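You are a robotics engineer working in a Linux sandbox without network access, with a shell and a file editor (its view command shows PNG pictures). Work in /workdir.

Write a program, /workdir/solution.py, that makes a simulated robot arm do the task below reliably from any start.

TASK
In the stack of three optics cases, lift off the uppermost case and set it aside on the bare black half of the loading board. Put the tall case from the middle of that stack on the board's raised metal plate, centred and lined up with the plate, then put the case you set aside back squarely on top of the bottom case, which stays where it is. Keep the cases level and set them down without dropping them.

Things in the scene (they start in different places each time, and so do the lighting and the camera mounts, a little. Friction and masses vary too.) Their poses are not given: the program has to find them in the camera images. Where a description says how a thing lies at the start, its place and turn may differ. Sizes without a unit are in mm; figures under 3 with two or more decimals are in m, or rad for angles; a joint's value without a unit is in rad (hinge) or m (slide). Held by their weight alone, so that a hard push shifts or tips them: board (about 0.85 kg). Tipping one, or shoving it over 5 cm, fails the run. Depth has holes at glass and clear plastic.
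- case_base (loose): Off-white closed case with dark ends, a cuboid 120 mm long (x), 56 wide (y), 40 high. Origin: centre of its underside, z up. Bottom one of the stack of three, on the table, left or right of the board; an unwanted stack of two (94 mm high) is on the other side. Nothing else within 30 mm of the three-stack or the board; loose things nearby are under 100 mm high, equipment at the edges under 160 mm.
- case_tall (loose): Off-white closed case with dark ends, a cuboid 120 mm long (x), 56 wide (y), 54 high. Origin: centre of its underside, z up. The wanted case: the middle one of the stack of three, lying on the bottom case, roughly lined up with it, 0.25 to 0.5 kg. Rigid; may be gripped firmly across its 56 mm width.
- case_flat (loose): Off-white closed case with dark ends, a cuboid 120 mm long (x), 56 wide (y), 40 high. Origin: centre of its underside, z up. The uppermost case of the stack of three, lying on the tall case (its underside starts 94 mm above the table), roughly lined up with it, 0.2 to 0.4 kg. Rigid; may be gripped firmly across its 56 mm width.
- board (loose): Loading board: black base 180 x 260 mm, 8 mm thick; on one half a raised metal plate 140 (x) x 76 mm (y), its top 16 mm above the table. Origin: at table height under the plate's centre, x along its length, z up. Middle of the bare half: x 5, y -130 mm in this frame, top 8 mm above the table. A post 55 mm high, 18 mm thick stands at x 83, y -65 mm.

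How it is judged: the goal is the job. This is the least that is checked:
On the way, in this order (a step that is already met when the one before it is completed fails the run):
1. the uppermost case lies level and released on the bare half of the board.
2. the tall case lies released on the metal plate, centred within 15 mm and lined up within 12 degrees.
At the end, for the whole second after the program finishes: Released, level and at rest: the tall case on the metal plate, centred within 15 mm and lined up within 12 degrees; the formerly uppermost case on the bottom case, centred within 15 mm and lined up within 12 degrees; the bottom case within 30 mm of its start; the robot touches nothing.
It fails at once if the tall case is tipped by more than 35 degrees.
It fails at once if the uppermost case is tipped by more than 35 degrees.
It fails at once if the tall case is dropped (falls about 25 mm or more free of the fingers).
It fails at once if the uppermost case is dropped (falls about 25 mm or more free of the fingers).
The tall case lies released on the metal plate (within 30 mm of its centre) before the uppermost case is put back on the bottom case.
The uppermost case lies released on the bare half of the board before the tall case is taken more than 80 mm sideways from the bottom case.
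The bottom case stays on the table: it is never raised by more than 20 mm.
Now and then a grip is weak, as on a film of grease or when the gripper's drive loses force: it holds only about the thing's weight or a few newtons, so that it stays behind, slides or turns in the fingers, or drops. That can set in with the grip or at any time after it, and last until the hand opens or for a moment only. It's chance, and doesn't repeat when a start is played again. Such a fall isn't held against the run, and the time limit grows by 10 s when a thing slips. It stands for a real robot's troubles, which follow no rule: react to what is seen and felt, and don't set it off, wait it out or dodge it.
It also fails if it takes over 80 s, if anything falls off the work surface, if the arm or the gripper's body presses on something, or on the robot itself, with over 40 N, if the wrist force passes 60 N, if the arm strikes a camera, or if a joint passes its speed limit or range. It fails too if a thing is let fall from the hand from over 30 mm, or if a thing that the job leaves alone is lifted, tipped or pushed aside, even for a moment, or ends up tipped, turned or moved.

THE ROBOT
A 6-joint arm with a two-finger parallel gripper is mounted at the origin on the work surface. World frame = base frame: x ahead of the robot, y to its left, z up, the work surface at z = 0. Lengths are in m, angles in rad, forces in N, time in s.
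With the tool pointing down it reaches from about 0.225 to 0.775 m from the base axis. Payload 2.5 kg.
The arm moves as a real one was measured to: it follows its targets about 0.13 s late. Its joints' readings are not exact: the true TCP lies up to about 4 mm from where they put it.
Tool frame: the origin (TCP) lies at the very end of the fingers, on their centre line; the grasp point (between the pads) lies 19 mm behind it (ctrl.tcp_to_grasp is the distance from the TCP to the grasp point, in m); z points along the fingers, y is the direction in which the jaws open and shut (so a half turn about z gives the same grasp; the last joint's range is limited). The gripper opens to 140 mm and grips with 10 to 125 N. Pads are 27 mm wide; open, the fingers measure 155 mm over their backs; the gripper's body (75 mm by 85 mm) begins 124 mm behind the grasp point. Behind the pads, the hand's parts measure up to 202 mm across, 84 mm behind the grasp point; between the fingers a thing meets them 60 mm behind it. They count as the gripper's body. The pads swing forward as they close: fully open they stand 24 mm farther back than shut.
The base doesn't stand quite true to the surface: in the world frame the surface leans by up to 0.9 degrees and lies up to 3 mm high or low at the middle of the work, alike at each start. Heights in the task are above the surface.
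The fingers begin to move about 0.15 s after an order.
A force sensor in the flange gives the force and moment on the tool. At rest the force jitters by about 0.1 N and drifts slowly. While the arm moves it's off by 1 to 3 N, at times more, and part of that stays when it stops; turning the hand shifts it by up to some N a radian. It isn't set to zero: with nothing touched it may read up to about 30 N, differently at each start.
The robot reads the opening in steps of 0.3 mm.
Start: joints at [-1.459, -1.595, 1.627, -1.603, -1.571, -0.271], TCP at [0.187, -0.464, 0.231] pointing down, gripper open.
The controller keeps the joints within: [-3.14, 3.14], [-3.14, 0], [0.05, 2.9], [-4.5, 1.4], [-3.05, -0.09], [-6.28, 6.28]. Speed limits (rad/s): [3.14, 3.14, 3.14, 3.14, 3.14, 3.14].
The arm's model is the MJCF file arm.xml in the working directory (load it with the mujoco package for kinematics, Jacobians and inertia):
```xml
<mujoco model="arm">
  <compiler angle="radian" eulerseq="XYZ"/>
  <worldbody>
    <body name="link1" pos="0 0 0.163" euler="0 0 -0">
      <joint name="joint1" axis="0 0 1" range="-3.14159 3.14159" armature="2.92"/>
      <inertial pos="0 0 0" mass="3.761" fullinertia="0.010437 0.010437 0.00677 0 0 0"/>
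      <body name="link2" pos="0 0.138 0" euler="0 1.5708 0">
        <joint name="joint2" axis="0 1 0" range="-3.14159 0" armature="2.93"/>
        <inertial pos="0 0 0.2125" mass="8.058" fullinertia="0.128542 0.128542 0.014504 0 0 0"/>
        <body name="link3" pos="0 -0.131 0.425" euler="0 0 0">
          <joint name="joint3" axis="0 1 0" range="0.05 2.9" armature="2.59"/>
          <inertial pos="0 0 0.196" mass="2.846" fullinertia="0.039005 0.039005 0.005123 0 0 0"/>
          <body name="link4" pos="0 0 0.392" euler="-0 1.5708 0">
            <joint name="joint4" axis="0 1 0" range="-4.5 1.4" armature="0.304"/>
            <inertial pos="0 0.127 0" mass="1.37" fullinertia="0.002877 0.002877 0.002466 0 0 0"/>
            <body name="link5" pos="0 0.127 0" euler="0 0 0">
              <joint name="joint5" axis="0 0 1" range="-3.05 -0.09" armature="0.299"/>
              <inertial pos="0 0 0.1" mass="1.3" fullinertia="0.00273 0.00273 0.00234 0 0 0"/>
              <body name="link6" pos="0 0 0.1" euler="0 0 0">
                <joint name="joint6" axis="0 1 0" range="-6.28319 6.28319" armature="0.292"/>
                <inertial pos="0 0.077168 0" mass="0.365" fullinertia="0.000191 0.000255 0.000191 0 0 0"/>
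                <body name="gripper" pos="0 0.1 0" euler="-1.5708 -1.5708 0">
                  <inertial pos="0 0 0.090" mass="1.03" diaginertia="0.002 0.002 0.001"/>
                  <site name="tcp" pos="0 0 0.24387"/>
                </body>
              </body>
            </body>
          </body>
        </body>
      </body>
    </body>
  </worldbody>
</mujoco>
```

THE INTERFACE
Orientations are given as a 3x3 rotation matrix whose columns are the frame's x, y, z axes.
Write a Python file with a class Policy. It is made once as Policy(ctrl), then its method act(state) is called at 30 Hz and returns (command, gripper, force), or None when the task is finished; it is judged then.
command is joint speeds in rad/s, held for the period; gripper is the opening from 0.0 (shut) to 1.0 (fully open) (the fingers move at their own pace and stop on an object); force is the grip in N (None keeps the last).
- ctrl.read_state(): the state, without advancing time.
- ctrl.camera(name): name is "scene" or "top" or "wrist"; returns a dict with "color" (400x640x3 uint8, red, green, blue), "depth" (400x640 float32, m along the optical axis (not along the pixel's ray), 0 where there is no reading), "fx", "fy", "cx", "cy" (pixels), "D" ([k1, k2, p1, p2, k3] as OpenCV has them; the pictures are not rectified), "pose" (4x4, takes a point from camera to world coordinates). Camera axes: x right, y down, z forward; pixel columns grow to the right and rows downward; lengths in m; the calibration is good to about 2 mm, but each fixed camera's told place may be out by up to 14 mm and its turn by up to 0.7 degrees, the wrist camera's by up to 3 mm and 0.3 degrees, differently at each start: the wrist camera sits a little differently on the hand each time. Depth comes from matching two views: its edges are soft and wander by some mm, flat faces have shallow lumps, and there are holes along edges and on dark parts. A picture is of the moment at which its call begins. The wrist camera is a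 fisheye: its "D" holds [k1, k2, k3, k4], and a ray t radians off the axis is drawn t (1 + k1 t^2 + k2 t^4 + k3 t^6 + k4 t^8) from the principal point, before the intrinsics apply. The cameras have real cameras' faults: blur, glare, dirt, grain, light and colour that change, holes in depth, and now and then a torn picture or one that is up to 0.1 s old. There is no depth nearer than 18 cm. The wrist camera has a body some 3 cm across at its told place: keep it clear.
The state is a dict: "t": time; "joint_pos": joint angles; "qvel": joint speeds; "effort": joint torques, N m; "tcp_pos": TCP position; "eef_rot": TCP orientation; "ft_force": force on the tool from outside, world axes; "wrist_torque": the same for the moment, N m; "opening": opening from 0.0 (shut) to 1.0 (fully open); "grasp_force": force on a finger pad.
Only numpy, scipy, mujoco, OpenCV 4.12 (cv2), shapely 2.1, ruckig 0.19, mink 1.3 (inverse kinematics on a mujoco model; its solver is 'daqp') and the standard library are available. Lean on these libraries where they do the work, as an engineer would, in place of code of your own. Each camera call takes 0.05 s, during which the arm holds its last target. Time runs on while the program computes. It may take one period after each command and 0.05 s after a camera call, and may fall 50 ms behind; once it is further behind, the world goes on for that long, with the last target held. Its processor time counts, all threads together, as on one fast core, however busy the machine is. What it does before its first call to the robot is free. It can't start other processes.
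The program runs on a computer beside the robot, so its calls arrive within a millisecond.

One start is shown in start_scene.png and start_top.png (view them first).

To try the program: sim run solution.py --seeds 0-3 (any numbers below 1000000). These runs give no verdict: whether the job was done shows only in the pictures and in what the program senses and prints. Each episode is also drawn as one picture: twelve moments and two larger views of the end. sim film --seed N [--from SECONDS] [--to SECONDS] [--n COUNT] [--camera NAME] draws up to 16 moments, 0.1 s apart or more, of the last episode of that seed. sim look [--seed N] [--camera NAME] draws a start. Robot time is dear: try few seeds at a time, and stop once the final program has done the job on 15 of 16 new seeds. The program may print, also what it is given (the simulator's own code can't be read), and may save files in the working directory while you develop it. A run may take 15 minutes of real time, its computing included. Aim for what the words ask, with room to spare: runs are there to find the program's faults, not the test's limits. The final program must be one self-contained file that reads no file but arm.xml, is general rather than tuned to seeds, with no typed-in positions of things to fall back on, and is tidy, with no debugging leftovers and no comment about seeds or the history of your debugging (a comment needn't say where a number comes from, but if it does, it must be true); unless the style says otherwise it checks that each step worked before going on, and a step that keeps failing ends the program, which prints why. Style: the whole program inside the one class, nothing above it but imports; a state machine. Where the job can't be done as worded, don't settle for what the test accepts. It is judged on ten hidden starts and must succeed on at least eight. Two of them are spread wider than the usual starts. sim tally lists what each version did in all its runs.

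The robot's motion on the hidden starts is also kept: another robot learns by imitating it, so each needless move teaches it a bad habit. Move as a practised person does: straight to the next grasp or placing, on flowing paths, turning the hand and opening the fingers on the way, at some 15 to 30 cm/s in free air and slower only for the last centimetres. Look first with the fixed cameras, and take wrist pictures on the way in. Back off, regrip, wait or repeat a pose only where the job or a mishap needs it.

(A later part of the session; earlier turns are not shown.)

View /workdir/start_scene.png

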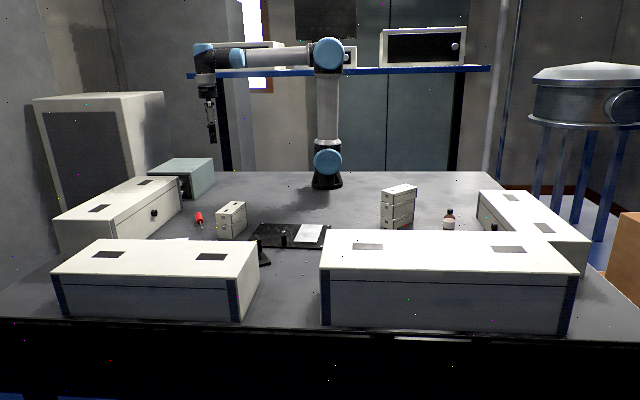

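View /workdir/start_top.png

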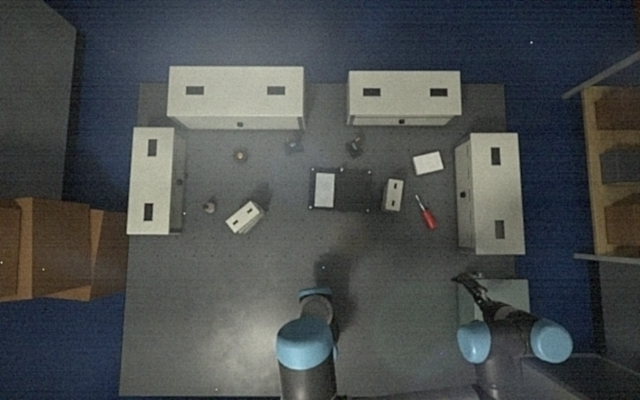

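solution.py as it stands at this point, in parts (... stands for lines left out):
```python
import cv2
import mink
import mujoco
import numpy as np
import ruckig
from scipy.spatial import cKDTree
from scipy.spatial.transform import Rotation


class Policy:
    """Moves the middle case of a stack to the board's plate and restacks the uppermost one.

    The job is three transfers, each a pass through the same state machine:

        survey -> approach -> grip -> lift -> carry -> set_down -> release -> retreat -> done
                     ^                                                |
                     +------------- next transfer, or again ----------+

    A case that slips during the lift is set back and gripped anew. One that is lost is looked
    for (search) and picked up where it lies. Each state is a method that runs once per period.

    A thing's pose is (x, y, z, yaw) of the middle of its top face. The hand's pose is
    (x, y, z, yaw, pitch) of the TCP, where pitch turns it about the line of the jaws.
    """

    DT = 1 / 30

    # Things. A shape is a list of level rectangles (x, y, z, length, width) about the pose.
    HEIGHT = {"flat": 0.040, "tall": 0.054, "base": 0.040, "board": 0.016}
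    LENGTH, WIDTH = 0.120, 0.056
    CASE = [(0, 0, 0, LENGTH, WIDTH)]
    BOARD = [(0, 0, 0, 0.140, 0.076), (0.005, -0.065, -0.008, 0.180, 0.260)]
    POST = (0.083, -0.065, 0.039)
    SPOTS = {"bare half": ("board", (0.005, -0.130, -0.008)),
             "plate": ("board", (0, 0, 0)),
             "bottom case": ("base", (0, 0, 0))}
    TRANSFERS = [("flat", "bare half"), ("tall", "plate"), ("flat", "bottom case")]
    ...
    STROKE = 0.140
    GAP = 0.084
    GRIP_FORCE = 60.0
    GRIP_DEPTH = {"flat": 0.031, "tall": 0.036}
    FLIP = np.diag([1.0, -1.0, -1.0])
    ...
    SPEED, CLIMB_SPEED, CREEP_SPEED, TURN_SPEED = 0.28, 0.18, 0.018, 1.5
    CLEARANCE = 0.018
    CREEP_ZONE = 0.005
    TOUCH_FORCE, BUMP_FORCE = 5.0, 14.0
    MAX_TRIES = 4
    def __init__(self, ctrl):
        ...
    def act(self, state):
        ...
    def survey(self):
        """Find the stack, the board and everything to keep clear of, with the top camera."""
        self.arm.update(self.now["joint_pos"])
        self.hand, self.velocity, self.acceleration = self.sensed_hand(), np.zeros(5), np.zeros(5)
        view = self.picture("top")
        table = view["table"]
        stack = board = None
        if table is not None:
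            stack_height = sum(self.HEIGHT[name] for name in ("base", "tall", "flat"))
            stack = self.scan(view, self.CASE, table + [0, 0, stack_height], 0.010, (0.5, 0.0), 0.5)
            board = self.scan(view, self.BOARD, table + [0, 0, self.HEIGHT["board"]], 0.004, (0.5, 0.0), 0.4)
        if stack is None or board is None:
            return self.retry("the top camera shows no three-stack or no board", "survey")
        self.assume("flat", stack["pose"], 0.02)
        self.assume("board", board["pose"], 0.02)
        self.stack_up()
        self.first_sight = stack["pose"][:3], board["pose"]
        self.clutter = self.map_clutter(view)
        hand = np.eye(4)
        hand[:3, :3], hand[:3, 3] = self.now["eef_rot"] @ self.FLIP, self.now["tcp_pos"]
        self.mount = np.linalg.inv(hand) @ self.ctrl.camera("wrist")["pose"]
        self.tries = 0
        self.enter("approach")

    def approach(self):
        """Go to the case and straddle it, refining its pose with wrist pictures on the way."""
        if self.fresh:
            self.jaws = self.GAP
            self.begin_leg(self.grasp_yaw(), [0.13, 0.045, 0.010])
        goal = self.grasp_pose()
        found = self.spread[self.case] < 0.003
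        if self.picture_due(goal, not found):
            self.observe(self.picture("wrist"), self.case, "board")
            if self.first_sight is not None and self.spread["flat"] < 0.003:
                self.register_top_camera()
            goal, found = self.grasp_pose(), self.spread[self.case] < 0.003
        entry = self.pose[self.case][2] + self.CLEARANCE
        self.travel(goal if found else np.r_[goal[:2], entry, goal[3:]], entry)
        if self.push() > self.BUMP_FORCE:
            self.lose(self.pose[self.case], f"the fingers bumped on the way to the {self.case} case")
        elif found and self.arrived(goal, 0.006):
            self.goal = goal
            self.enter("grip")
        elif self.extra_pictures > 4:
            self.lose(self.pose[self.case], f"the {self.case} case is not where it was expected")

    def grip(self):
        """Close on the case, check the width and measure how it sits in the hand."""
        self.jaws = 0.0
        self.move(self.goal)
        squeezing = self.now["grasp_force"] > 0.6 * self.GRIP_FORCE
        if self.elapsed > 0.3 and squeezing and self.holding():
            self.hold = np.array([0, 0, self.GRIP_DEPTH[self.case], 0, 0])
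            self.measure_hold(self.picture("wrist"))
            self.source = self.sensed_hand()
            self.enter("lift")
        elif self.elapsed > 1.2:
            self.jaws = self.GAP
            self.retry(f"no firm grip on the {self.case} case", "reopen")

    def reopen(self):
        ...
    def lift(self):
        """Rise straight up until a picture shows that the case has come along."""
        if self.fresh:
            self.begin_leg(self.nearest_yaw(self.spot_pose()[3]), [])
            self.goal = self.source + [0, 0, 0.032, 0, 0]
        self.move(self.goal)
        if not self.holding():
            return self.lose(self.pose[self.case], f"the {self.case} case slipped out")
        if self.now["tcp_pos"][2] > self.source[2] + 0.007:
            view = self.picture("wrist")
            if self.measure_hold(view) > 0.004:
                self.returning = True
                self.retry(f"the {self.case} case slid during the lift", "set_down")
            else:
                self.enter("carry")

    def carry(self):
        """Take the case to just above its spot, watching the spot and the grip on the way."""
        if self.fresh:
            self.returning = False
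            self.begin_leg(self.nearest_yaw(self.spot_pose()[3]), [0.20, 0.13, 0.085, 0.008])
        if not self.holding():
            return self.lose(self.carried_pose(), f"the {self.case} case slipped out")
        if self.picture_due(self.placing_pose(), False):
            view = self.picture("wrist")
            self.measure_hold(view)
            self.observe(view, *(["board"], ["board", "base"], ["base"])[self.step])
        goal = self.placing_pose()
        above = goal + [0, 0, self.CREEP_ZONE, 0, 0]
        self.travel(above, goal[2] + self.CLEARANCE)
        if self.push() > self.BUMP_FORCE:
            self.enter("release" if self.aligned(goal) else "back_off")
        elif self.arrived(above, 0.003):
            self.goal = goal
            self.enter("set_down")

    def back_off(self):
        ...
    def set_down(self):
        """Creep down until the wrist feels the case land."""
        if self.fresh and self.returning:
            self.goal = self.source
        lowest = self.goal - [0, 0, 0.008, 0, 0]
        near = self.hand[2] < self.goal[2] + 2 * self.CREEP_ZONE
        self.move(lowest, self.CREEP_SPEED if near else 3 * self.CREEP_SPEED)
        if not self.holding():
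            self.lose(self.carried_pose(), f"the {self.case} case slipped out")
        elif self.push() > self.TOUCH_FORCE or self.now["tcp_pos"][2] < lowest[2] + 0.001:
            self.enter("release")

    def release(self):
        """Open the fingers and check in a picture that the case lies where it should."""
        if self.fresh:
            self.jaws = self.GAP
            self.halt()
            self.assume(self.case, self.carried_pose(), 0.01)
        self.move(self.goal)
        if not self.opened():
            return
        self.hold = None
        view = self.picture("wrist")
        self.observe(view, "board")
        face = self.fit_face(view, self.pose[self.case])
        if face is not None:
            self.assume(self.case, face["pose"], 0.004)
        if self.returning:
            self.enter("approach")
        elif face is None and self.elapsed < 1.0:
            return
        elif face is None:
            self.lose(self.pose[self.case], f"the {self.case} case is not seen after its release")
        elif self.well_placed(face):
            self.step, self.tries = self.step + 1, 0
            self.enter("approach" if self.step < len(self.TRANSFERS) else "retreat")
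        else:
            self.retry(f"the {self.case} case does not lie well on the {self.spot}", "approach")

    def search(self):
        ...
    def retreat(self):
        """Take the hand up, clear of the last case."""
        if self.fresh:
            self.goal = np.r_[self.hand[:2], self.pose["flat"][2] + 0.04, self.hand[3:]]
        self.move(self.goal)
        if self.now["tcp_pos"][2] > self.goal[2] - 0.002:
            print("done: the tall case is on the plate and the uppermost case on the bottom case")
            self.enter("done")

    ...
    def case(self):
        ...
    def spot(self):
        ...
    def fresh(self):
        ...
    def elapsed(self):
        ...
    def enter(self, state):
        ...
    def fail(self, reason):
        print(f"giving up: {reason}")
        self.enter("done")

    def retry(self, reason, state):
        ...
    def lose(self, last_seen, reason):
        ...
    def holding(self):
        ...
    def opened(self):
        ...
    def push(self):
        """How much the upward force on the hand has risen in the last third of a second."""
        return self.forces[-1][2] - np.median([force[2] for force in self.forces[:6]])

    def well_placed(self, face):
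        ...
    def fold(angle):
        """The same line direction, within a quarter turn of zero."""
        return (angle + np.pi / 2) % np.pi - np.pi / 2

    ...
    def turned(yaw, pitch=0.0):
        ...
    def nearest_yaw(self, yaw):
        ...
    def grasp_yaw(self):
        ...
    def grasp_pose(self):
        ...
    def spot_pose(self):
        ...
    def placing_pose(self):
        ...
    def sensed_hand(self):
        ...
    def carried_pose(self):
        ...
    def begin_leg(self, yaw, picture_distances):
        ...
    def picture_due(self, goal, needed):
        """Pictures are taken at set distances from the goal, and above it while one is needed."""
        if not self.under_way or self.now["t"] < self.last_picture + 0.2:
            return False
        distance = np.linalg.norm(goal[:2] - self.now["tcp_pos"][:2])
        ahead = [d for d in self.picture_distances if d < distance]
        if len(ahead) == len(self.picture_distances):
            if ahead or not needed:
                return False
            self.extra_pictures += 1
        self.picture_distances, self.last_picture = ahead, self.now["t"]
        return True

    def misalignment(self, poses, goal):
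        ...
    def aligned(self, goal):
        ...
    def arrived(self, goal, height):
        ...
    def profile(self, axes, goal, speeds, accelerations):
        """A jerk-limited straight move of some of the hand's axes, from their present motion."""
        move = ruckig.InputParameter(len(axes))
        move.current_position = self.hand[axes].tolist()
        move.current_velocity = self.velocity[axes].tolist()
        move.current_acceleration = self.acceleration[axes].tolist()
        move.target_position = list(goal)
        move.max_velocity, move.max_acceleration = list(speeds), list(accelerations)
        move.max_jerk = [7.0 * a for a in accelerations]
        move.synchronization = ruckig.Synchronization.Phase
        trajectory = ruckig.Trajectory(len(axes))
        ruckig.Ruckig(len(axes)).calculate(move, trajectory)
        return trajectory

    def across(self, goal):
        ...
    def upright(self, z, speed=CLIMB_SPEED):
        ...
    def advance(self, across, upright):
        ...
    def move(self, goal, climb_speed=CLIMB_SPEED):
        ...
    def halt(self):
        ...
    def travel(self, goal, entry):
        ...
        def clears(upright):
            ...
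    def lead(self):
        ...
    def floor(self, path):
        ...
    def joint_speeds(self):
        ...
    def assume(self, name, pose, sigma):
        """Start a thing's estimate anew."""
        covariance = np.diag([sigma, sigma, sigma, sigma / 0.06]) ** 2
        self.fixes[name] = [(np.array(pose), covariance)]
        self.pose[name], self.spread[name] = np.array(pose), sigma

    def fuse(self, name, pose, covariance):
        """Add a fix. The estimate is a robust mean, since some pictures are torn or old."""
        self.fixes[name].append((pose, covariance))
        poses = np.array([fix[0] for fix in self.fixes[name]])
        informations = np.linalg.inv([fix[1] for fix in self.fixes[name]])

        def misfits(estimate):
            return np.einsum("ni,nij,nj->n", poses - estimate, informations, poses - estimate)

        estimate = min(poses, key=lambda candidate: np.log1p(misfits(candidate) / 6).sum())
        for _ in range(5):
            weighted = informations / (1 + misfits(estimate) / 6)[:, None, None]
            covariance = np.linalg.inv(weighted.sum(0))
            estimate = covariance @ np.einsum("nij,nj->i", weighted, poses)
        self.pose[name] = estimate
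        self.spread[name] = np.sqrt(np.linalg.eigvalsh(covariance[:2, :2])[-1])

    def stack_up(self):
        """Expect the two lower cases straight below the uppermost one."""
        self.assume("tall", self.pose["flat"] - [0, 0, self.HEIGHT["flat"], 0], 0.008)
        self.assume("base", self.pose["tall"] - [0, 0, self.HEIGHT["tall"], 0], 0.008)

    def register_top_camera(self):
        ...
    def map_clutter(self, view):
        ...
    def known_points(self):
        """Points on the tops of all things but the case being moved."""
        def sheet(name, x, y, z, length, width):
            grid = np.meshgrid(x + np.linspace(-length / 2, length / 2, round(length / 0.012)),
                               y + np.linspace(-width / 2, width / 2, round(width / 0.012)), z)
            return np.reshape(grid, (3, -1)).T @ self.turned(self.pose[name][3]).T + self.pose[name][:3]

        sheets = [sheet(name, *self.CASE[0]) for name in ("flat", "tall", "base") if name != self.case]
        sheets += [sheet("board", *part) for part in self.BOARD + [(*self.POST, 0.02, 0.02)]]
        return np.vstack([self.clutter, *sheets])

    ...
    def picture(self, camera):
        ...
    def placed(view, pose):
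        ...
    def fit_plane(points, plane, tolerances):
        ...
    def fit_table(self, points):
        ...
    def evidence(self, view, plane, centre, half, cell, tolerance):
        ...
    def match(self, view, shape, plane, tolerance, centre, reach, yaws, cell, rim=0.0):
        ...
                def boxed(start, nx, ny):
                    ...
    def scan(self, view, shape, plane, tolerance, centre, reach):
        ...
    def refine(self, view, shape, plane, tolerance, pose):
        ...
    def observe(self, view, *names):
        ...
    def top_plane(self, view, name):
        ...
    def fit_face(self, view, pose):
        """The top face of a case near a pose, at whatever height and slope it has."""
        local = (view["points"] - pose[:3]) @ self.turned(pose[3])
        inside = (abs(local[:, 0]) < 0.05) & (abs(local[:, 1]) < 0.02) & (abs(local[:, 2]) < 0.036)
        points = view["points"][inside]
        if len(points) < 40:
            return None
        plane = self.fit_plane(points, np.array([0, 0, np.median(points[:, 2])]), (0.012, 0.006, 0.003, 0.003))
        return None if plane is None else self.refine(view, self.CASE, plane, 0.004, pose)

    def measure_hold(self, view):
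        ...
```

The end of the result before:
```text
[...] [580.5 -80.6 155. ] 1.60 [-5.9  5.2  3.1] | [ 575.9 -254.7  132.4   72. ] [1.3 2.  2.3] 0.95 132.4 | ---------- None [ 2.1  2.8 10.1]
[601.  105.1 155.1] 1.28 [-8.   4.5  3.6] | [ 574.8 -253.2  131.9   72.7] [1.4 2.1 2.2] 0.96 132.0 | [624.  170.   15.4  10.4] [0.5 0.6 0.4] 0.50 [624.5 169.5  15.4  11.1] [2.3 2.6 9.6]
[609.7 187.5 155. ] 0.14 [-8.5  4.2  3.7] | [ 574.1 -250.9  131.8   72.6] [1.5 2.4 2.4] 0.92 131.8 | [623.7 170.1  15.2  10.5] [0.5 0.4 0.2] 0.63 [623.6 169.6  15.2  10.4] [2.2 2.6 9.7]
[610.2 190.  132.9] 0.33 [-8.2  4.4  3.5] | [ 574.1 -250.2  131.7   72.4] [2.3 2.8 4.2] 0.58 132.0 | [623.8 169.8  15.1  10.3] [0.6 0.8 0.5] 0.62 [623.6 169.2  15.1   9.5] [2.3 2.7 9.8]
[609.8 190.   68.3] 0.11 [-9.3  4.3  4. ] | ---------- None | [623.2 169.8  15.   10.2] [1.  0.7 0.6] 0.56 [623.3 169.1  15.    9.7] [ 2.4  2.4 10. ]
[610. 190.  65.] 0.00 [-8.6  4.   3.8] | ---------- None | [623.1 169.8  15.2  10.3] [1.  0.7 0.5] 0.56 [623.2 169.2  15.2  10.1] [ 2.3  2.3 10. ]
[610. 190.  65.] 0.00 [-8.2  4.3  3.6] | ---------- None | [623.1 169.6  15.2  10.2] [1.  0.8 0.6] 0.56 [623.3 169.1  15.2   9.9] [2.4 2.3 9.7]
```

```bash
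cd /workdir; cat > solution.py <<'E'
import cv2
import mink
import mujoco
import numpy as np
import ruckig
from scipy.spatial import cKDTree
from scipy.spatial.transform import Rotation


class Policy:
    """Moves the middle case of a stack to the board's plate and restacks the uppermost one.

    The job is three transfers, each a pass through the same state machine:

        survey -> approach -> grip -> lift -> carry -> set_down -> release -> retreat -> done
                     ^                                                |
                     +------------- next transfer, or again ----------+

    A case that slides during the lift is set back and gripped anew (steady). One that is lost is
    looked for (search) and picked up where it lies. Each state is a method run once per period.

    A thing's pose is (x, y, z, yaw) of the middle of its top face. The hand's pose is
    (x, y, z, yaw, pitch) of the TCP, where pitch turns it about the line of the jaws.
    A plane (a, b, c) stands for z = a x + b y + c.
    """

    DT = 1 / 30

    # Things. A shape is a list of level rectangles (x, y, z, length, width) about the pose.
    HEIGHT = {"flat": 0.040, "tall": 0.054, "base": 0.040, "board": 0.016}
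    LENGTH, WIDTH = 0.120, 0.056
    CASE = [(0, 0, 0, LENGTH, WIDTH)]
    BOARD = [(0, 0, 0, 0.140, 0.076), (0.005, -0.065, -0.008, 0.180, 0.260)]
    POST = (0.083, -0.065, 0.039, 0.020, 0.020)
    SPOTS = {"bare half": ("board", (0.005, -0.130, -0.008)),
             "plate": ("board", (0, 0, 0)),
             "bottom case": ("base", (0, 0, 0))}
    TRANSFERS = [("flat", "bare half"), ("tall", "plate"), ("flat", "bottom case")]
    WORK_CENTRE = (0.5, 0.0)  # the middle of the arm's reach, about which the survey scans

    # Hand.
    STROKE, GAP, TIGHT_GAP = 0.140, 0.084, 0.070
    GRIP_FORCE = 30.0
    GRIP_DEPTH = {"flat": 0.031, "tall": 0.036}
    FLIP = np.diag([1.0, -1.0, -1.0])

    # Motion.
    ACROSS, UPRIGHT = [0, 1, 3, 4], [2]
    SPEED, CLIMB_SPEED, CREEP_SPEED, TURN_SPEED = 0.28, 0.18, 0.018, 1.5
    CLEARANCE, CREEP_ZONE = 0.018, 0.004
    TOUCH_FORCE, BUMP_FORCE = 4.0, 12.0
    MAX_TRIES = 5

    def __init__(self, ctrl):
        self.ctrl = ctrl
        self.arm = mink.Configuration(mujoco.MjModel.from_xml_path("arm.xml"))
        self.ik_task = mink.FrameTask("tcp", "site", position_cost=1.0, orientation_cost=1.0)
        self.ik_limits = [mink.ConfigurationLimit(self.arm.model),
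                          mink.VelocityLimit(self.arm.model, {f"joint{i}": 2.6 for i in range(1, 7)})]
        self.hand, self.velocity, self.acceleration = np.zeros((3, 5))  # the commanded motion
        self.jaws = self.STROKE
        self.hold = None  # the held case's (x, y, z, yaw, pitch) in the hand's frame
        self.forces = []
        self.rays = {}
        self.fixes, self.pose, self.spread = {}, {}, {}
        self.rest = {}  # the plane of each thing's top, above the table's
        self.step, self.tries = 0, 0
        self.enter("survey")

    def act(self, state):
        self.now = state
        self.forces = self.forces[-11:] + [state["ft_force"]]
        while self.state != "done":
            self.fresh = self.since is None
            if self.fresh:
                self.since = state["t"]
            getattr(self, self.state)()
            if self.since is not None:
                return self.joint_speeds(), self.jaws / self.STROKE, self.GRIP_FORCE
        return None

    # ------------------------------------------------------------------ states

    def survey(self):
        """Find the stack, the board and everything to keep clear of, with the top camera."""
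        self.arm.update(self.now["joint_pos"])
        self.hand = self.sensed_hand()
        view = self.picture("top")
        levels = {"flat": sum(self.HEIGHT[name] for name in ("base", "tall", "flat")),
                  "board": self.HEIGHT["board"]}
        for name, tolerance in (("flat", 0.010), ("board", 0.004)):
            rest = np.array([0, 0, levels[name]])
            found = self.scan(view, name, rest, tolerance, self.WORK_CENTRE, 0.45)
            if found is None:
                return self.retry("the top camera does not show the three-stack and the board", "survey")
            self.assume(name, found["pose"], 0.02, rest)
        self.stack_up()
        self.first_sight = self.pose["flat"], self.pose["board"]
        self.clutter = self.map_clutter(view)
        hand = np.eye(4)
        hand[:3, :3], hand[:3, 3] = self.now["eef_rot"] @ self.FLIP, self.now["tcp_pos"]
        self.mount = np.linalg.inv(hand) @ self.ctrl.camera("wrist")["pose"]
        self.tries = 0
        self.enter("approach")

    def approach(self):
        """Go to the case and straddle it, refining its pose with wrist pictures on the way."""
        if self.fresh:
            self.begin_leg(self.grasp_yaw(), [0.14, 0.05, 0.015])
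            if not self.choose_grasp():
                return self.fail(f"no room for the fingers beside the {self.case} case")
        if self.picture_due(self.grasp_pose(), needed=not self.located()):
            self.observe(self.picture("wrist"), self.case, *self.watched())
            if self.first_sight is not None and self.located():
                self.register_top_camera()
        self.goal = self.grasp_pose()
        if not self.located():
            self.goal[2] = self.pose[self.case][2] + self.CLEARANCE
        self.travel(self.goal)
        if self.push() > self.BUMP_FORCE:
            self.halt()
            self.lose(self.pose[self.case], f"the fingers bumped on the way to the {self.case} case")
        elif self.located() and self.arrived(self.goal, 0.002):
            self.enter("grip")
        elif self.extra_pictures > 3:
            self.lose(self.pose[self.case], f"the {self.case} case is not where it was expected")

    def grip(self):
        """Close on the case, check width and force, and measure how it sits in the hand."""
        self.jaws = 0.0
        self.move(self.goal)
        right_width = abs(self.gap() - self.WIDTH) < 0.005
        if right_width and self.now["grasp_force"] > 0.6 * self.GRIP_FORCE:
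            self.hold = np.array([-self.grasp_shift, 0, self.grasp_depth, 0, 0])
            self.measure_hold(self.picture("wrist"))
            self.source = self.carried_pose()
            self.enter("lift")
        elif self.elapsed() > 1.0:
            self.retry(f"no firm grip on the {self.case} case", "reopen")

    def reopen(self):
        """Let go of a case that has not been lifted, to grip it anew."""
        self.jaws = self.grasp_gap
        self.move(self.goal)
        if self.elapsed() > 0.4:
            self.assume(self.case, self.pose[self.case], 0.01)
            self.enter("approach")

    def lift(self):
        """Start straight up; go on once a picture shows that the case has come along."""
        if self.fresh:
            self.returning = False
            self.begin_leg(self.nearest_yaw(self.spot_pose()[3]), [0.20, 0.13, 0.085, 0.015])
        self.travel(self.placing_pose(), held_back=True)
        if self.lost_grip():
            self.lose(self.source, f"the {self.case} case slipped out")
        elif self.now["tcp_pos"][2] > self.leg_start[2] + 0.006:
            self.returning = self.measure_hold(self.picture("wrist")) > 0.0035
            if self.returning:
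                self.retry(f"the {self.case} case slid during the lift", "steady")
            else:
                self.enter("carry")

    def carry(self):
        """Take the case to just above its spot, watching the spot and the grip on the way."""
        if self.lost_grip():
            return self.lose(self.carried_pose(), f"the {self.case} case slipped out")
        if self.picture_due(self.placing_pose()):
            view = self.picture("wrist")
            self.measure_hold(view)
            self.observe(view, *self.watched())
        above = self.placing_pose() + [0, 0, self.CREEP_ZONE, 0, 0]
        self.travel(above)
        if self.push() > self.BUMP_FORCE:
            self.halt()
            self.retry(f"the {self.case} case touched something early", "steady")
        elif self.arrived(above, 0.001):
            self.enter("set_down")

    def steady(self):
        """After a slide or a bump: stop, see how the case sits now and go on from there."""
        if self.fresh:
            self.goal = self.hand + 0.12 * self.velocity
        self.move(self.goal)
        if self.lost_grip():
            self.lose(self.carried_pose(), f"the {self.case} case slipped out")
        elif self.elapsed() > 0.4:
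            self.measure_hold(self.picture("wrist"))
            goal = self.placing_pose()
            if self.aligned(goal) and self.now["tcp_pos"][2] < goal[2] + 0.002:
                self.enter("release")
            else:
                self.begin_leg(self.hand[3], [0.015])
                self.enter("carry")

    def set_down(self):
        """Creep down until the wrist feels the case land."""
        lowest = self.placing_pose() - [0, 0, 0.008, 0, 0]
        self.move(lowest, self.CREEP_SPEED)
        if self.lost_grip():
            self.lose(self.carried_pose(), f"the {self.case} case slipped out")
        elif self.push() > self.TOUCH_FORCE or self.now["tcp_pos"][2] < lowest[2] + 0.001:
            self.enter("release")

    def release(self):
        """Open the fingers and check in a picture that the case lies where it should."""
        if self.fresh:
            self.halt()
            self.goal = self.hand.copy()
            self.jaws = self.grasp_gap if self.returning else self.GAP
            self.assume(self.case, self.carried_pose(), 0.01)
            self.hold = None
        self.move(self.goal)
        if self.gap() < self.WIDTH + 0.010:
            if self.elapsed() > 2.0:
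                self.fail("the fingers do not open")
            return
        view = self.picture("wrist")
        self.observe(view, "board")
        face = self.fit_face(view, self.pose[self.case])
        if face is None or view["table"] is None:
            if self.elapsed() > 0.7:
                self.lose(self.pose[self.case], f"the {self.case} case is not seen after its release")
            return
        self.assume(self.case, face["pose"], 0.0025, face["plane"] - view["table"])
        if self.returning:
            self.enter("approach")
        elif self.well_placed():
            self.step, self.tries = self.step + 1, 0
            self.enter("approach" if self.step < len(self.TRANSFERS) else "retreat")
        else:
            self.retry(f"the {self.case} case does not lie well on the {self.spot}", "approach")

    def search(self):
        """Look for a lost case from above the place where it was last known to be."""
        if self.fresh:
            self.jaws = self.GAP
            self.begin_leg(self.hand[3], [])
            self.goal = np.r_[self.pose[self.case][:2], 0, self.hand[3], 0]
            self.goal[2] = self.floor(self.goal[None])[0] + self.CLEARANCE + 0.01 + 0.02 * self.tries
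        self.travel(self.goal)
        if self.arrived(self.goal, 0.001) and self.elapsed() > 0.5:
            if self.find_lost(self.picture("wrist"), 0.12) or self.find_lost(self.picture("top"), 0.25):
                self.enter("approach")
            else:
                self.retry(f"the {self.case} case is not found lying upright", "search")

    def retreat(self):
        """Take the hand up, clear of the last case."""
        if self.fresh:
            self.goal[2] = self.pose["flat"][2] + 0.04
        self.move(self.goal)
        if self.now["tcp_pos"][2] > self.goal[2] - 0.002:
            print("done: the tall case is on the plate and the uppermost case on the bottom case")
            self.enter("done")

    # ------------------------------------------------------------------ bookkeeping and checks

    @property
    def case(self):
        return self.TRANSFERS[self.step][0]

    @property
    def spot(self):
        return self.TRANSFERS[self.step][1]

    def watched(self):
        """The supports still to be used that are not covered by a case."""
        return (["board"], ["board"] + ["base"] * (self.hold is not None), ["base"])[self.step]

    def enter(self, state):
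        self.state, self.since = state, None

    def elapsed(self):
        return self.now["t"] - self.since

    def fail(self, reason):
        print(f"giving up: {reason}")
        self.enter("done")

    def retry(self, reason, state):
        self.tries += 1
        if self.tries > self.MAX_TRIES:
            return self.fail(reason)
        print(f"{self.now['t']:.1f} s: {reason}; recovering")
        self.enter(state)

    def lose(self, last_seen, reason):
        self.assume(self.case, last_seen, 0.05)
        self.hold = None
        self.retry(reason, "search")

    def gap(self):
        return self.now["opening"] * self.STROKE

    def lost_grip(self):
        return self.gap() < self.WIDTH - 0.008

    def located(self):
        return self.spread[self.case] < 0.003

    def push(self):
        """How much the upward force on the hand has risen in the last third of a second."""
        return self.forces[-1][2] - np.median([force[2] for force in self.forces[:6]])

    def well_placed(self):
        error = self.pose[self.case] - self.spot_pose() - [0, 0, self.HEIGHT[self.case], 0]
        reach, turn = (0.020, 0.25) if self.spot == "bare half" else (0.008, 0.10)
        return (np.hypot(*error[:2]) < reach and abs(self.fold(error[3])) < turn
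                and abs(error[2]) < 0.006 and np.hypot(*self.rest[self.case][:2]) < 0.06)

    # ------------------------------------------------------------------ goals

    @staticmethod
    def fold(angle):
        """The same line direction, within a quarter turn of zero."""
        return (angle + np.pi / 2) % np.pi - np.pi / 2

    @staticmethod
    def turned(yaw, pitch=0.0):
        return Rotation.from_euler("ZY", [yaw, pitch]).as_matrix()

    def nearest_yaw(self, yaw):
        return self.hand[3] + self.fold(yaw - self.hand[3])

    def grasp_yaw(self):
        """The smaller turn of the wrist, unless the hand would then hide the stack on its way back."""
        x, y, _, yaw = self.pose[self.case]
        options = self.nearest_yaw(yaw) + np.pi * np.arange(-1, 2)
        if self.step > 1 or self.tries:
            return options[1]
        outward = np.arctan2(y - self.pose["board"][1], x - self.pose["board"][0])
        options = options[np.cos(options - outward) > -0.35]
        unturned = self.hand[3] + np.arctan2(y, x) - np.arctan2(self.hand[1], self.hand[0])
        return options[np.argmin(abs(options - unturned))]

    def choose_grasp(self):
        """A central, deep grasp; one that is tighter, shifted or shallower if things are in the way."""
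        for self.grasp_depth in (self.GRIP_DEPTH[self.case], 0.018):
            for self.grasp_shift in (0.0, 0.015, -0.015, 0.03, -0.03):
                x, y, z, yaw, _ = self.grasp_pose()
                along, aside, height = ((self.obstacles - [x, y, z]) @ self.turned(yaw)).T
                for self.grasp_gap in (self.GAP, self.TIGHT_GAP):
                    beside = (abs(along) < 0.019) & (abs(aside) > self.WIDTH / 2 + 0.001)
                    at_pads = (abs(aside) < self.grasp_gap / 2 + 0.011) & (height > -0.001)
                    at_links = (abs(aside) < self.grasp_gap / 2 + 0.034) & (height > 0.055)
                    if not np.any(beside & (at_pads | at_links)):
                        self.jaws = self.grasp_gap
                        return True
        return False

    def grasp_pose(self):
        pose = self.pose[self.case]
        yaw = self.leg_yaw + self.fold(pose[3] - self.leg_yaw)
        pitch = -np.arctan(self.rest[self.case][:2] @ [np.cos(yaw), np.sin(yaw)])
        return np.r_[pose[:3] + self.turned(yaw, pitch) @ [self.grasp_shift, 0, -self.grasp_depth], yaw, pitch]

    def spot_pose(self):
        support, offset = self.SPOTS[self.spot]
        pose = self.pose[support]
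        return pose + np.r_[self.turned(pose[3]) @ offset, 0]

    def placing_pose(self):
        """The hand's pose that sets the case, as it is held, level on its spot or back where it was."""
        top = self.source if self.returning else self.spot_pose() + [0, 0, self.HEIGHT[self.case], 0]
        yaw = self.leg_yaw + self.fold(top[3] - self.hold[3] - self.leg_yaw)
        if self.returning:
            yaw = self.nearest_yaw(yaw)
        pitch = -self.hold[4]
        return np.r_[top[:3] - self.turned(yaw, pitch) @ self.hold[:3], yaw, pitch]

    def sensed_hand(self):
        yaw, pitch, _ = Rotation.from_matrix(self.now["eef_rot"] @ self.FLIP).as_euler("ZYX")
        return np.r_[self.now["tcp_pos"], np.unwrap([self.hand[3], yaw])[1], pitch]

    def carried_pose(self):
        hand = self.sensed_hand()
        return np.r_[hand[:3] + self.turned(*hand[3:]) @ self.hold[:3], hand[3] + self.hold[3]]

    # ------------------------------------------------------------------ motion

    def begin_leg(self, yaw, picture_distances):
        self.leg_yaw, self.leg_start = yaw, self.hand.copy()
        self.under_way = np.hypot(*self.velocity[:2]) > 0.02
        self.picture_distances, self.extra_pictures, self.last_picture = picture_distances, 0, -1.0
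        self.map_obstacles()

    def picture_due(self, goal, needed=False):
        """Pictures are taken at set distances from the goal, and above it while one is needed."""
        if not self.under_way or self.now["t"] < self.last_picture + 0.2:
            return False
        distance = np.linalg.norm(goal[:2] - self.now["tcp_pos"][:2])
        ahead = [d for d in self.picture_distances if d < distance]
        if ahead == self.picture_distances:
            if ahead or not needed:
                return False
            self.extra_pictures += 1
        self.picture_distances, self.last_picture = ahead, self.now["t"]
        return True

    @staticmethod
    def misalignment(poses, goal):
        """How far a case's end is from its place, leaving height aside."""
        error = poses - goal
        return np.hypot(error[..., 0], error[..., 1]) + 0.06 * np.hypot(error[..., 3], error[..., 4])

    def aligned(self, goal):
        return self.misalignment(self.sensed_hand(), goal) < 0.004

    def arrived(self, goal, height):
        return self.aligned(goal) and abs(self.hand[2] - goal[2]) < height

    def profile(self, axes, goal, speeds, accelerations):
        """A jerk-limited straight move of some of the hand's axes, from their present motion."""
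        move = ruckig.InputParameter(len(axes))
        move.current_position = self.hand[axes].tolist()
        move.current_velocity = self.velocity[axes].tolist()
        move.current_acceleration = self.acceleration[axes].tolist()
        move.target_position = list(goal)
        move.max_velocity, move.max_acceleration = list(speeds), list(accelerations)
        move.max_jerk = [7.0 * a for a in accelerations]
        move.synchronization = ruckig.Synchronization.Phase
        trajectory = ruckig.Trajectory(len(axes))
        ruckig.Ruckig(len(axes)).calculate(move, trajectory)
        return trajectory

    def across(self, goal):
        way = abs(goal[:2] - self.hand[:2])
        speeds = self.SPEED * np.maximum(way / max(np.hypot(*way), 1e-6), 0.5)
        return self.profile(self.ACROSS, goal[self.ACROSS], [*speeds, self.TURN_SPEED, 0.6], [0.6, 0.6, 3.5, 2.0])

    def upright(self, z, speed=CLIMB_SPEED):
        return self.profile(self.UPRIGHT, [z], [speed], [0.8])

    def move(self, goal, climb_speed=CLIMB_SPEED):
        self.motion = self.across(goal), self.upright(goal[2], climb_speed)

    def halt(self):
        """Take back the lead that the command has over the arm, so that it stops pressing."""
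        self.hand = self.sensed_hand()
        self.velocity, self.acceleration = np.zeros((2, 5))
        self.forces = self.forces[-1:]

    def travel(self, goal, held_back=False):
        """Follow an arc to the goal: set off sideways, and come down, as early as the way is clear."""
        across = self.across(goal)
        times = np.linspace(0, across.duration, 30)
        path = np.insert([across.at_time(t)[0] for t in times], 2, 0.0, axis=1)
        to_goal, from_start = self.misalignment(path, goal), self.misalignment(path, self.leg_start)
        floor = self.floor(path)
        cruise = floor.max() + self.CLEARANCE + 0.008
        floor += np.minimum(self.CLEARANCE, 2 * np.minimum(to_goal, from_start))
        floor[(to_goal < 0.004) | (from_start < 0.002)] = -np.inf

        def clears(upright):
            return all(upright.at_time(t)[0][0] > z for t, z in zip(times, floor))

        upright = self.upright(goal[2])
        if held_back:
            upright = self.upright(max(cruise, self.leg_start[2] + 0.025))
        elif not clears(upright):
            glide = (self.hand[2] - cruise) / max(across.duration - 0.5, 0.2)
            speed = np.clip(glide, 0.02, self.CLIMB_SPEED) if glide > 0.001 else self.CLIMB_SPEED
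            upright = self.upright(cruise, speed)
        self.under_way = self.under_way or (clears(upright) and not held_back)
        self.motion = across if self.under_way else self.across(self.leg_start), upright

    def floor(self, path):
        """The TCP height, at each pose of a path, at which hand or load would graze a known thing."""
        low, high = path[:, :2].min(0) - 0.12, path[:, :2].max(0) + 0.12
        points = self.obstacles[np.all((self.obstacles[:, :2] > low) & (self.obstacles[:, :2] < high), 1)]
        if self.hold is None:
            points = np.vstack([points, self.top_points(self.case, self.CASE)])
        dx, dy = points[:, 0] - path[:, :1], points[:, 1] - path[:, 1:2]
        cos, sin = np.cos(path[:, 3:4]), np.sin(path[:, 3:4])
        along, aside = abs(dx * cos + dy * sin), abs(dy * cos - dx * sin)
        # Half length, half width and reach below the TCP: of the pads, the links and the load.
        parts = [(0.026, self.GAP / 2 + 0.020, 0.0), (0.035, self.GAP / 2 + 0.050, -0.050)]
        if self.hold is not None:
            hang = self.HEIGHT[self.case] - self.hold[2] + self.LENGTH / 2 * abs(self.hold[4])
            parts.append((self.LENGTH / 2 + abs(self.hold[0]) + 0.014, self.WIDTH / 2 + 0.014, hang))
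        table = self.pose["board"][2] - self.HEIGHT["board"]
        return np.max([np.where((along < a) & (aside < b), points[:, 2], table).max(1, initial=table) + below
                       for a, b, below in parts], 0)

    def joint_speeds(self):
        """Advance the hand's planned motion by one period."""
        for axes, trajectory in zip((self.ACROSS, self.UPRIGHT), self.motion):
            self.hand[axes], self.velocity[axes], self.acceleration[axes] = trajectory.at_time(self.DT)
        rotation = mink.SO3.from_matrix(self.turned(*self.hand[3:]) @ self.FLIP)
        self.ik_task.set_target(mink.SE3.from_rotation_and_translation(rotation, self.hand[:3]))
        speeds = mink.solve_ik(self.arm, [self.ik_task], self.DT, "daqp", 1e-6, limits=self.ik_limits)
        self.arm.integrate_inplace(speeds, self.DT)
        return speeds

    # ------------------------------------------------------------------ what is known

    def assume(self, name, pose, sigma, rest=None):
        """Start a thing's estimate anew."""
        self.fixes[name] = []
        self.fuse(name, np.array(pose), np.diag([sigma, sigma, sigma, sigma / 0.06]) ** 2)
        if rest is not None:
            self.rest[name] = rest

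    def fuse(self, name, pose, covariance):
        """Add a fix. The estimate is a robust mean, since some pictures are torn or old."""
        self.fixes[name].append((pose, covariance))
        poses = np.array([fix[0] for fix in self.fixes[name]])
        informations = np.linalg.inv([fix[1] for fix in self.fixes[name]])

        def misfits(estimate):
            return np.einsum("ni,nij,nj->n", poses - estimate, informations, poses - estimate) / 6

        estimate = min(poses, key=lambda candidate: np.log1p(misfits(candidate)).sum())
        for _ in range(5):
            weighted = informations / (1 + misfits(estimate))[:, None, None]
            covariance = np.linalg.inv(weighted.sum(0))
            estimate = covariance @ np.einsum("nij,nj->i", weighted, poses)
        self.pose[name] = estimate
        self.spread[name] = np.sqrt(np.linalg.eigvalsh(covariance[:2, :2])[-1])

    def stack_up(self):
        """Expect the two lower cases straight below the uppermost one."""
        for upper, lower in (("flat", "tall"), ("tall", "base")):
            drop = self.HEIGHT[upper]
            self.assume(lower, self.pose[upper] - [0, 0, drop, 0], 0.008, self.rest[upper] - [0, 0, drop])

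    def register_top_camera(self):
        """Shift what the top camera found by its error, as the wrist camera reveals it at the stack."""
        stack, board = self.first_sight
        shift = (self.pose["flat"] - stack) * [1, 1, 1, 0]
        self.first_sight = None
        self.clutter += shift[:3]
        self.assume("board", board + shift, 0.007)
        self.stack_up()
        self.map_obstacles()

    def map_clutter(self, view):
        """The highest point in each square centimetre of what stands around the stack and the board."""
        points = view["points"]
        height = self.heights(points, view["table"])
        keep = (height > 0.015) & (height < 0.17) & (np.hypot(points[:, 0], points[:, 1]) < 0.95)
        for name, (x, y, _, length, width) in (("flat", self.CASE[0]), ("board", self.BOARD[1])):
            local = (points - self.pose[name][:3]) @ self.turned(self.pose[name][3]) - [x, y, 0]
            keep &= (abs(local[:, 0]) > length / 2 + 0.025) | (abs(local[:, 1]) > width / 2 + 0.025)
        points = points[keep][np.argsort(-height[keep])]
        return points[np.unique(np.round(points[:, :2] / 0.01), axis=0, return_index=True)[1]]

    def top_points(self, name, shape):
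        grids = [np.meshgrid(x + np.linspace(-length / 2, length / 2, round(length / 0.011)),
                             y + np.linspace(-width / 2, width / 2, round(width / 0.011)), z)
                 for x, y, z, length, width in shape]
        points = np.hstack([np.reshape(grid, (3, -1)) for grid in grids]).T
        return points @ self.turned(self.pose[name][3]).T + self.pose[name][:3]

    def map_obstacles(self):
        """Points on the tops of all things but the case being moved."""
        cases = [self.top_points(name, self.CASE) for name in ("flat", "tall", "base") if name != self.case]
        self.obstacles = np.vstack([self.clutter, self.top_points("board", self.BOARD + [self.POST]), *cases])

    # ------------------------------------------------------------------ vision

    def picture(self, camera):
        """A depth picture with its point cloud and the table's plane."""
        view = dict(self.ctrl.camera(camera), fisheye=camera == "wrist")
        view["K"] = np.array([[view["fx"], 0, view["cx"]], [0, view["fy"], view["cy"]], [0, 0, 1]])
        view["D"] = np.asarray(view["D"], float)
        stride = 3 if view["fisheye"] else 1
        depth = view["depth"][::stride, ::stride]
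        if camera not in self.rays:
            pixels = stride * np.indices(depth.shape, float)[::-1].reshape(2, -1).T
            lens = cv2.fisheye if view["fisheye"] else cv2
            rays = lens.undistortPoints(pixels[:, None].copy(), view["K"], view["D"])[:, 0]
            self.rays[camera] = np.c_[rays, np.ones(len(rays))]
        view["cloud"] = (self.rays[camera] * depth.reshape(-1, 1))[depth.ravel() > 0]
        view = self.placed(view, view["pose"])
        points = view["points"]
        centre, reach = (view["pose"][:2, 3], 0.3) if view["fisheye"] else (self.WORK_CENTRE, 0.4)
        low = points[(abs(points[:, 2]) < 0.045) & (np.linalg.norm(points[:, :2] - centre, axis=1) < reach)]
        view["table"] = self.fit_plane(low[::5], 30, (0.010, 0.007, 0.005, 0.004, 0.003, 0.003))
        return view

    @staticmethod
    def placed(view, pose):
        """The same picture, with the camera at the given pose."""
        return dict(view, pose=pose, points=view["cloud"] @ pose[:3, :3].T + pose[:3, 3])

    @staticmethod
    def heights(points, plane):
        return points[:, 2] - points[:, :2] @ plane[:2] - plane[2]

    def fit_plane(self, points, percentile, tolerances):
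        """A plane fitted to ever fewer outliers, starting level at a percentile of the heights."""
        if len(points) == 0:
            return None
        plane = np.array([0, 0, np.percentile(points[:, 2], percentile)])
        for tolerance in tolerances:
            inliers = points[abs(self.heights(points, plane)) < tolerance]
            if len(inliers) < 40:
                return None
            plane = np.linalg.lstsq(np.c_[inliers[:, :2], np.ones(len(inliers))], inliers[:, 2], rcond=None)[0]
        return plane

    def evidence(self, view, plane, centre, half, cell, tolerance):
        """A map of a plane: 1 where a surface is seen in it, -1 where the view passes through, else 0."""
        steps = (np.arange(2 * half) - half + 0.5) * cell
        x, y = np.meshgrid(centre[0] + steps, centre[1] + steps)
        sight = np.dstack([x, y, plane[0] * x + plane[1] * y + plane[2]]) - view["pose"][:3, 3]
        local = sight @ view["pose"][:3, :3]
        expected = np.maximum(local[..., 2], 1e-3)
        if view["fisheye"]:
            ideal = local[..., :2] / expected[..., None]
            pixels = cv2.fisheye.distortPoints(ideal.reshape(-1, 1, 2), view["K"], view["D"])
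        else:
            pixels = cv2.projectPoints(local.reshape(-1, 3), np.zeros(3), np.zeros(3), view["K"], view["D"])[0]
        pixels = pixels.reshape(*x.shape, 2).astype(np.float32)
        depth = cv2.remap(view["depth"], pixels, None, cv2.INTER_NEAREST)
        above = (depth / expected - 1) * (sight @ [-plane[0], -plane[1], 1])
        return np.select([(depth == 0) | (above > tolerance), above < -tolerance], [0, -1], 1).astype(np.float32)

    def match(self, view, shape, plane, tolerance, centre, reach, yaws, cell, rim=0.0):
        """Slide and turn a shape over the evidence; its best pose with a covariance, or None.

        With a rim, a surface that goes on beyond the shape's edge counts against the pose.
        """
        shifts, edge = round(reach / cell), round(rim / cell)
        span = 2 * shifts + 1
        scores, seen = np.zeros((2, len(yaws), span, span), np.float32)
        area = 0

        def box_sums(total, start, nx, ny):
            sums = total[ny:, nx:] - total[:-ny, nx:] - total[ny:, :-nx] + total[:-ny, :-nx]
            return sums[start:start + span, start:start + span]

        for x, y, z, length, width in shape:
            half = round((reach + np.hypot(abs(x) + length / 2, abs(y) + width / 2)) / cell)
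            evidence = self.evidence(view, plane + [0, 0, z], centre, half, cell, tolerance)
            layers = cv2.merge([evidence, abs(evidence), np.maximum(evidence, 0)])
            nx, ny = round(length / cell), round(width / cell)
            size = np.array([nx, ny]) + 2 * (shifts + edge)
            area += nx * ny
            for i, yaw in enumerate(yaws):
                turn = self.turned(yaw)[:2, :2]
                origin = half - 0.5 + turn @ (np.array([x, y]) / cell - (size - 1) / 2)
                patch = cv2.warpAffine(layers, np.c_[turn, origin], size.tolist(),
                                       flags=cv2.INTER_LINEAR | cv2.WARP_INVERSE_MAP)
                total = cv2.integral(patch, sdepth=cv2.CV_32F)
                inner = box_sums(total, edge, nx, ny)
                scores[i] += inner[..., 0]
                seen[i] += inner[..., 1]
                if edge:
                    scores[i] -= (box_sums(total, 0, nx + 2 * edge, ny + 2 * edge) - inner)[..., 2]
        best = scores.max()
        agreement = 0.8 if view["fisheye"] and not edge else 0.4
        if best < 0.15 * area or best < agreement * seen.flat[scores.argmax()]:
            return None
        i, row, column = np.nonzero(scores >= best - (0 if edge else 60))
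        weights = np.exp((scores[i, row, column] - best) / 10)
        offsets = np.exp(1j * yaws[i]) * (column - shifts + 1j * (row - shifts)) * cell
        samples = np.c_[centre[0] + offsets.real, centre[1] + offsets.imag, yaws[i]]
        samples = np.insert(samples, 2, samples[:, :2] @ plane[:2] + plane[2], axis=1)
        pose = samples[0] if edge else np.average(samples, 0, weights)
        covariance = (weights * (samples - pose).T) @ (samples - pose) / weights.sum()
        return dict(pose=pose, covariance=covariance, plane=plane, cover=best / area)

    def refine(self, view, shape, plane, tolerance, pose):
        """Look for a shape close to a pose."""
        yaws = pose[3] + np.radians(np.linspace(-15, 15, 21))
        return self.match(view, shape, plane, tolerance, pose[:2], 0.032, yaws, 0.002)

    def scan(self, view, name, rest, tolerance, centre, reach):
        """Look for a level thing anywhere within reach of the centre and at any yaw."""
        if view["table"] is None:
            return None
        shape, turn = (self.BOARD, 360) if name == "board" else (self.CASE, 180)
        plane, yaws = view["table"] + rest, np.radians(np.arange(0, turn, 5))
        rough = self.match(view, shape, plane, tolerance, centre, reach, yaws, 0.005, rim=0.015)
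        return rough and self.refine(view, shape, plane, tolerance, rough["pose"])

    def observe(self, view, *names):
        """Refine the poses of resting things from a wrist picture; near and slow counts most."""
        if view["table"] is None:
            return
        twist = self.arm.get_frame_jacobian("tcp", "site") @ self.now["qvel"]
        linear, angular = twist.reshape(2, 3) @ self.now["eef_rot"].T
        for name in names:
            way = self.pose[name][:3] - self.now["tcp_pos"]
            distance = np.hypot(*way[:2])
            shape = self.BOARD if name == "board" else self.CASE
            found = distance < 0.3 and self.refine(view, shape, view["table"] + self.rest[name], 0.004, self.pose[name])
            if found:
                drift = 0.02 * np.r_[linear + np.cross(angular, way), angular[2]]
                noise = np.array([0.001, 0.001, 0.001, 0.01]) * (1 + distance / 0.08)
                self.fuse(name, found["pose"], found["covariance"] + np.diag(noise ** 2) + np.outer(drift, drift))
        self.map_obstacles()

    def fit_face(self, view, pose):
        """The top face of a case near a pose, at whatever height and slope it has."""
        local = (view["points"] - pose[:3]) @ self.turned(pose[3])
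        inside = np.all(abs(local) < [0.055, 0.020, 0.034], 1)
        plane = self.fit_plane(view["points"][inside], 50, (0.012, 0.006, 0.003, 0.003))
        return None if plane is None else self.refine(view, self.CASE, plane, 0.004, pose)

    def measure_hold(self, view):
        """Update the case's pose in the hand; returns how far it has slid or tilted."""
        face = self.fit_face(self.placed(view, self.mount), self.hold[:4])
        if face is None:
            return 0.0
        hold = np.r_[face["pose"], -np.arctan(face["plane"][0])]
        moved = abs(hold[2] - self.hold[2]) + self.LENGTH / 2 * abs(hold[4] - self.hold[4])
        if self.state == "grip" or moved > 0.002:
            self.hold = hold
        return moved

    def find_lost(self, view, reach):
        """Look for the case at all heights, leaving out the other things; True if it is found."""
        others = cKDTree(self.obstacles)
        last, faces = self.pose[self.case], []
        for level in np.arange(self.HEIGHT[self.case], 0.14, 0.008):
            rough = self.scan(view, self.case, np.array([0, 0, level]), 0.008, last[:2], reach)
            face = rough and self.fit_face(view, rough["pose"])
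            if face and others.query(face["pose"][:3])[0] > 0.015:
                faces.append(face)
        if not faces:
            return False
        face = max(faces, key=lambda face: face["cover"])
        self.assume(self.case, face["pose"], 0.01, face["plane"] - view["table"])
        return True
E
cat > dev/mk.py <<'E'
import sys
src=open('/workdir/solution.py').read().replace('class Policy:','class Base:')
extra=open(sys.argv[1]).read() if len(sys.argv)>1 else ''
open('/workdir/dev/logged.py','w').write(src+'''
import pickle,time,os
np.set_printoptions(precision=1,suppress=True,linewidth=200)
U=np.array([1e3,1e3,1e3,57.3,57.3])
class Policy(Base):
    def __init__(s,c):
        s.log=[];s.pics=[];s.ev=[];s.tag='%d'%time.time_ns();s.now={'t':0};super().__init__(c)
    def enter(s,st):
        s.ev.append('%.2f %s'%(s.now['t'],st)); super().enter(st)
    def picture(s,cam):
        v=super().picture(cam); s.pics.append((s.now,s.state,s.step,cam,{k:v[k] for k in('color','depth','pose','fx','fy','cx','cy','D')})); return v
    def fuse(s,n,p,c):
        super().fuse(n,p,c); s.ev.append('   %.2f %s %s sd %s -> %s %.1f'%(s.now['t'],n,p*U[:4],np.sqrt(np.diag(c))*U[:4],s.pose[n]*U[:4],s.spread[n]*1e3))
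    def measure_hold(s,v):
        m=super().measure_hold(v); s.ev.append('   %.2f hold %s moved %.1f'%(s.now['t'],s.hold*U,m*1e3)); return m
    def well_placed(s):
        e=s.pose[s.case]-s.spot_pose()-[0,0,s.HEIGHT[s.case],0]; e[3]=s.fold(e[3])
        print('%.1f placed'%s.now['t'],s.case,e*U[:4],'tilt %.1f'%(57.3*np.hypot(*s.rest[s.case][:2])),'nfix',len(s.fixes[s.SPOTS[s.spot][0]])-1); return super().well_placed()
    def inject(s,r): return r
    def act(s,st):
        if not s.log: print('log',s.tag)
        r=super().act(st)
        if r is not None: r=s.inject(r)
        s.log.append((st,s.state,s.step,s.hand.copy(),r))
        if r is None or len(s.log)%60==0: pickle.dump((s.log,s.ev),open('/workdir/data/log_%s.pkl'%s.tag,'wb'))
        if r is None: pickle.dump(s.pics,open('/workdir/data/pics_%s.pkl'%s.tag,'wb'))
        return r
'''+extra)
E
python dev/mk.py; sim run dev/logged.py --seeds 0-1
```

```text
seed 0: stopped at 11.37 s: the program stopped with an error, or used up its computing time (11.37 s, 0.26 s of it while the program computed)
  peaks (forces smoothed over 0.04 s; joint_speed as a share of its limit): {'wrist_N': 19.52, 'joint_speed': 0.2}
  printed:
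    Traceback (most recent call last):
      File "/workdir/dev/logged.py", line 750, in act
        r=super().act(st)
      File "/workdir/dev/logged.py", line 77, in act
        getattr(self, self.state)()
        ~~~~~~~~~~~~~~~~~~~~~~~~~^^
      File "/workdir/dev/logged.py", line 199, in set_down
        self.move(lowest, self.CREEP_SPEED)
        ~~~~~~~~~^^^^^^^^^^^^^^^^^^^^^^^^^^
      File "/workdir/dev/logged.py", line 436, in move
        self.motion = self.across(goal), self.upright(goal[2], climb_speed)
                      ~~~~~~~~~~~^^^^^^
      File "/workdir/dev/logged.py", line 430, in across
        return self.profile(self.ACROSS, goal[self.ACROSS], [*speeds, self.TURN_SPEED, 0.6], [0.6, 0.6, 3.5, 2.0])
               ~~~~~~~~~~~~^^^^^^^^^^^^^^^^^^^^^^^^^^^^^^^^^^^^^^^^^^^^^^^^^^^^^^^^^^^^^^^^^^^^^^^^^^^^^^^^^^^^^^^
      File "/workdir/dev/logged.py", line 424, in profile
        ruckig.Ruckig(len(axes)).calculate(move, trajectory)
        ~~~~~~~~~~~~~~~~~~~~~~~~~~~~~~~~~~^^^^^^^^^^^^^^^^^^
    ruckig.RuckigError: 
    [ruckig] error in step 2 in dof: 0 for t sync: 0.000000 input: 
    inp.synchronization = Synchronization.Phase
    inp.current_position = [0.4949578454129551, 0.09696274362339047, -0.1876449745324327, -0.006325041873069049]
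    inp.current_velocity = [2.489241510387085e-13, -7.823727198239988e-19, 0, 2.168404344971009e-19]
    inp.current_acceleration = [-5.525959485727208e-12, -1.075528687454518e-17, 0, 0]
    inp.target_position = [0.4949578454129505, 0.09696274362339047, -0.1876449745324327, -0.006325041873069048]
    inp.target_velocity = [0, 0, 0, 0]
    inp.target_acceleration = [0, 0, 0, 0]
    inp.max_velocity = [0.14, 0.14, 1.5, 0.6]
    inp.max_acceleration = [0.6, 0.6, 3.5, 2]
    inp.max_jerk = [4.2, 4.2, 24.5, 14]
    inp.max_position = [inf, inf, inf, inf]
    inp.min_position = [-inf, -inf, -inf, -inf]
    
    log 1799220583351113058
    6.0 placed flat [ 1.2 -1.1 -1.6  1.1] tilt 0.1 nfix 4
seed 1: ran (20.52 s, 0.26 s of it while the program computed)
  peaks (forces smoothed over 0.04 s; joint_speed as a share of its limit): {'wrist_N': 12.68, 'joint_speed': 0.42}
  printed:
    log 1799220583351363939
    6.9 placed flat [ 0.9  1.  -1.4  0.7] tilt 0.0 nfix 4
    13.3 placed tall [ 0.9  0.9 -0.4  0.8] tilt 0.2 nfix 8
    18.4 placed flat [0.1 0.3 0.3 0.3] tilt 0.0 nfix 4
    done: the tall case is on the plate and the uppermost case on the bottom case
seed 0 drawn, picture: /workdir/pics/film_13_0.png
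seed 1 drawn, picture: /workdir/pics/film_13_1.png
2 run
```

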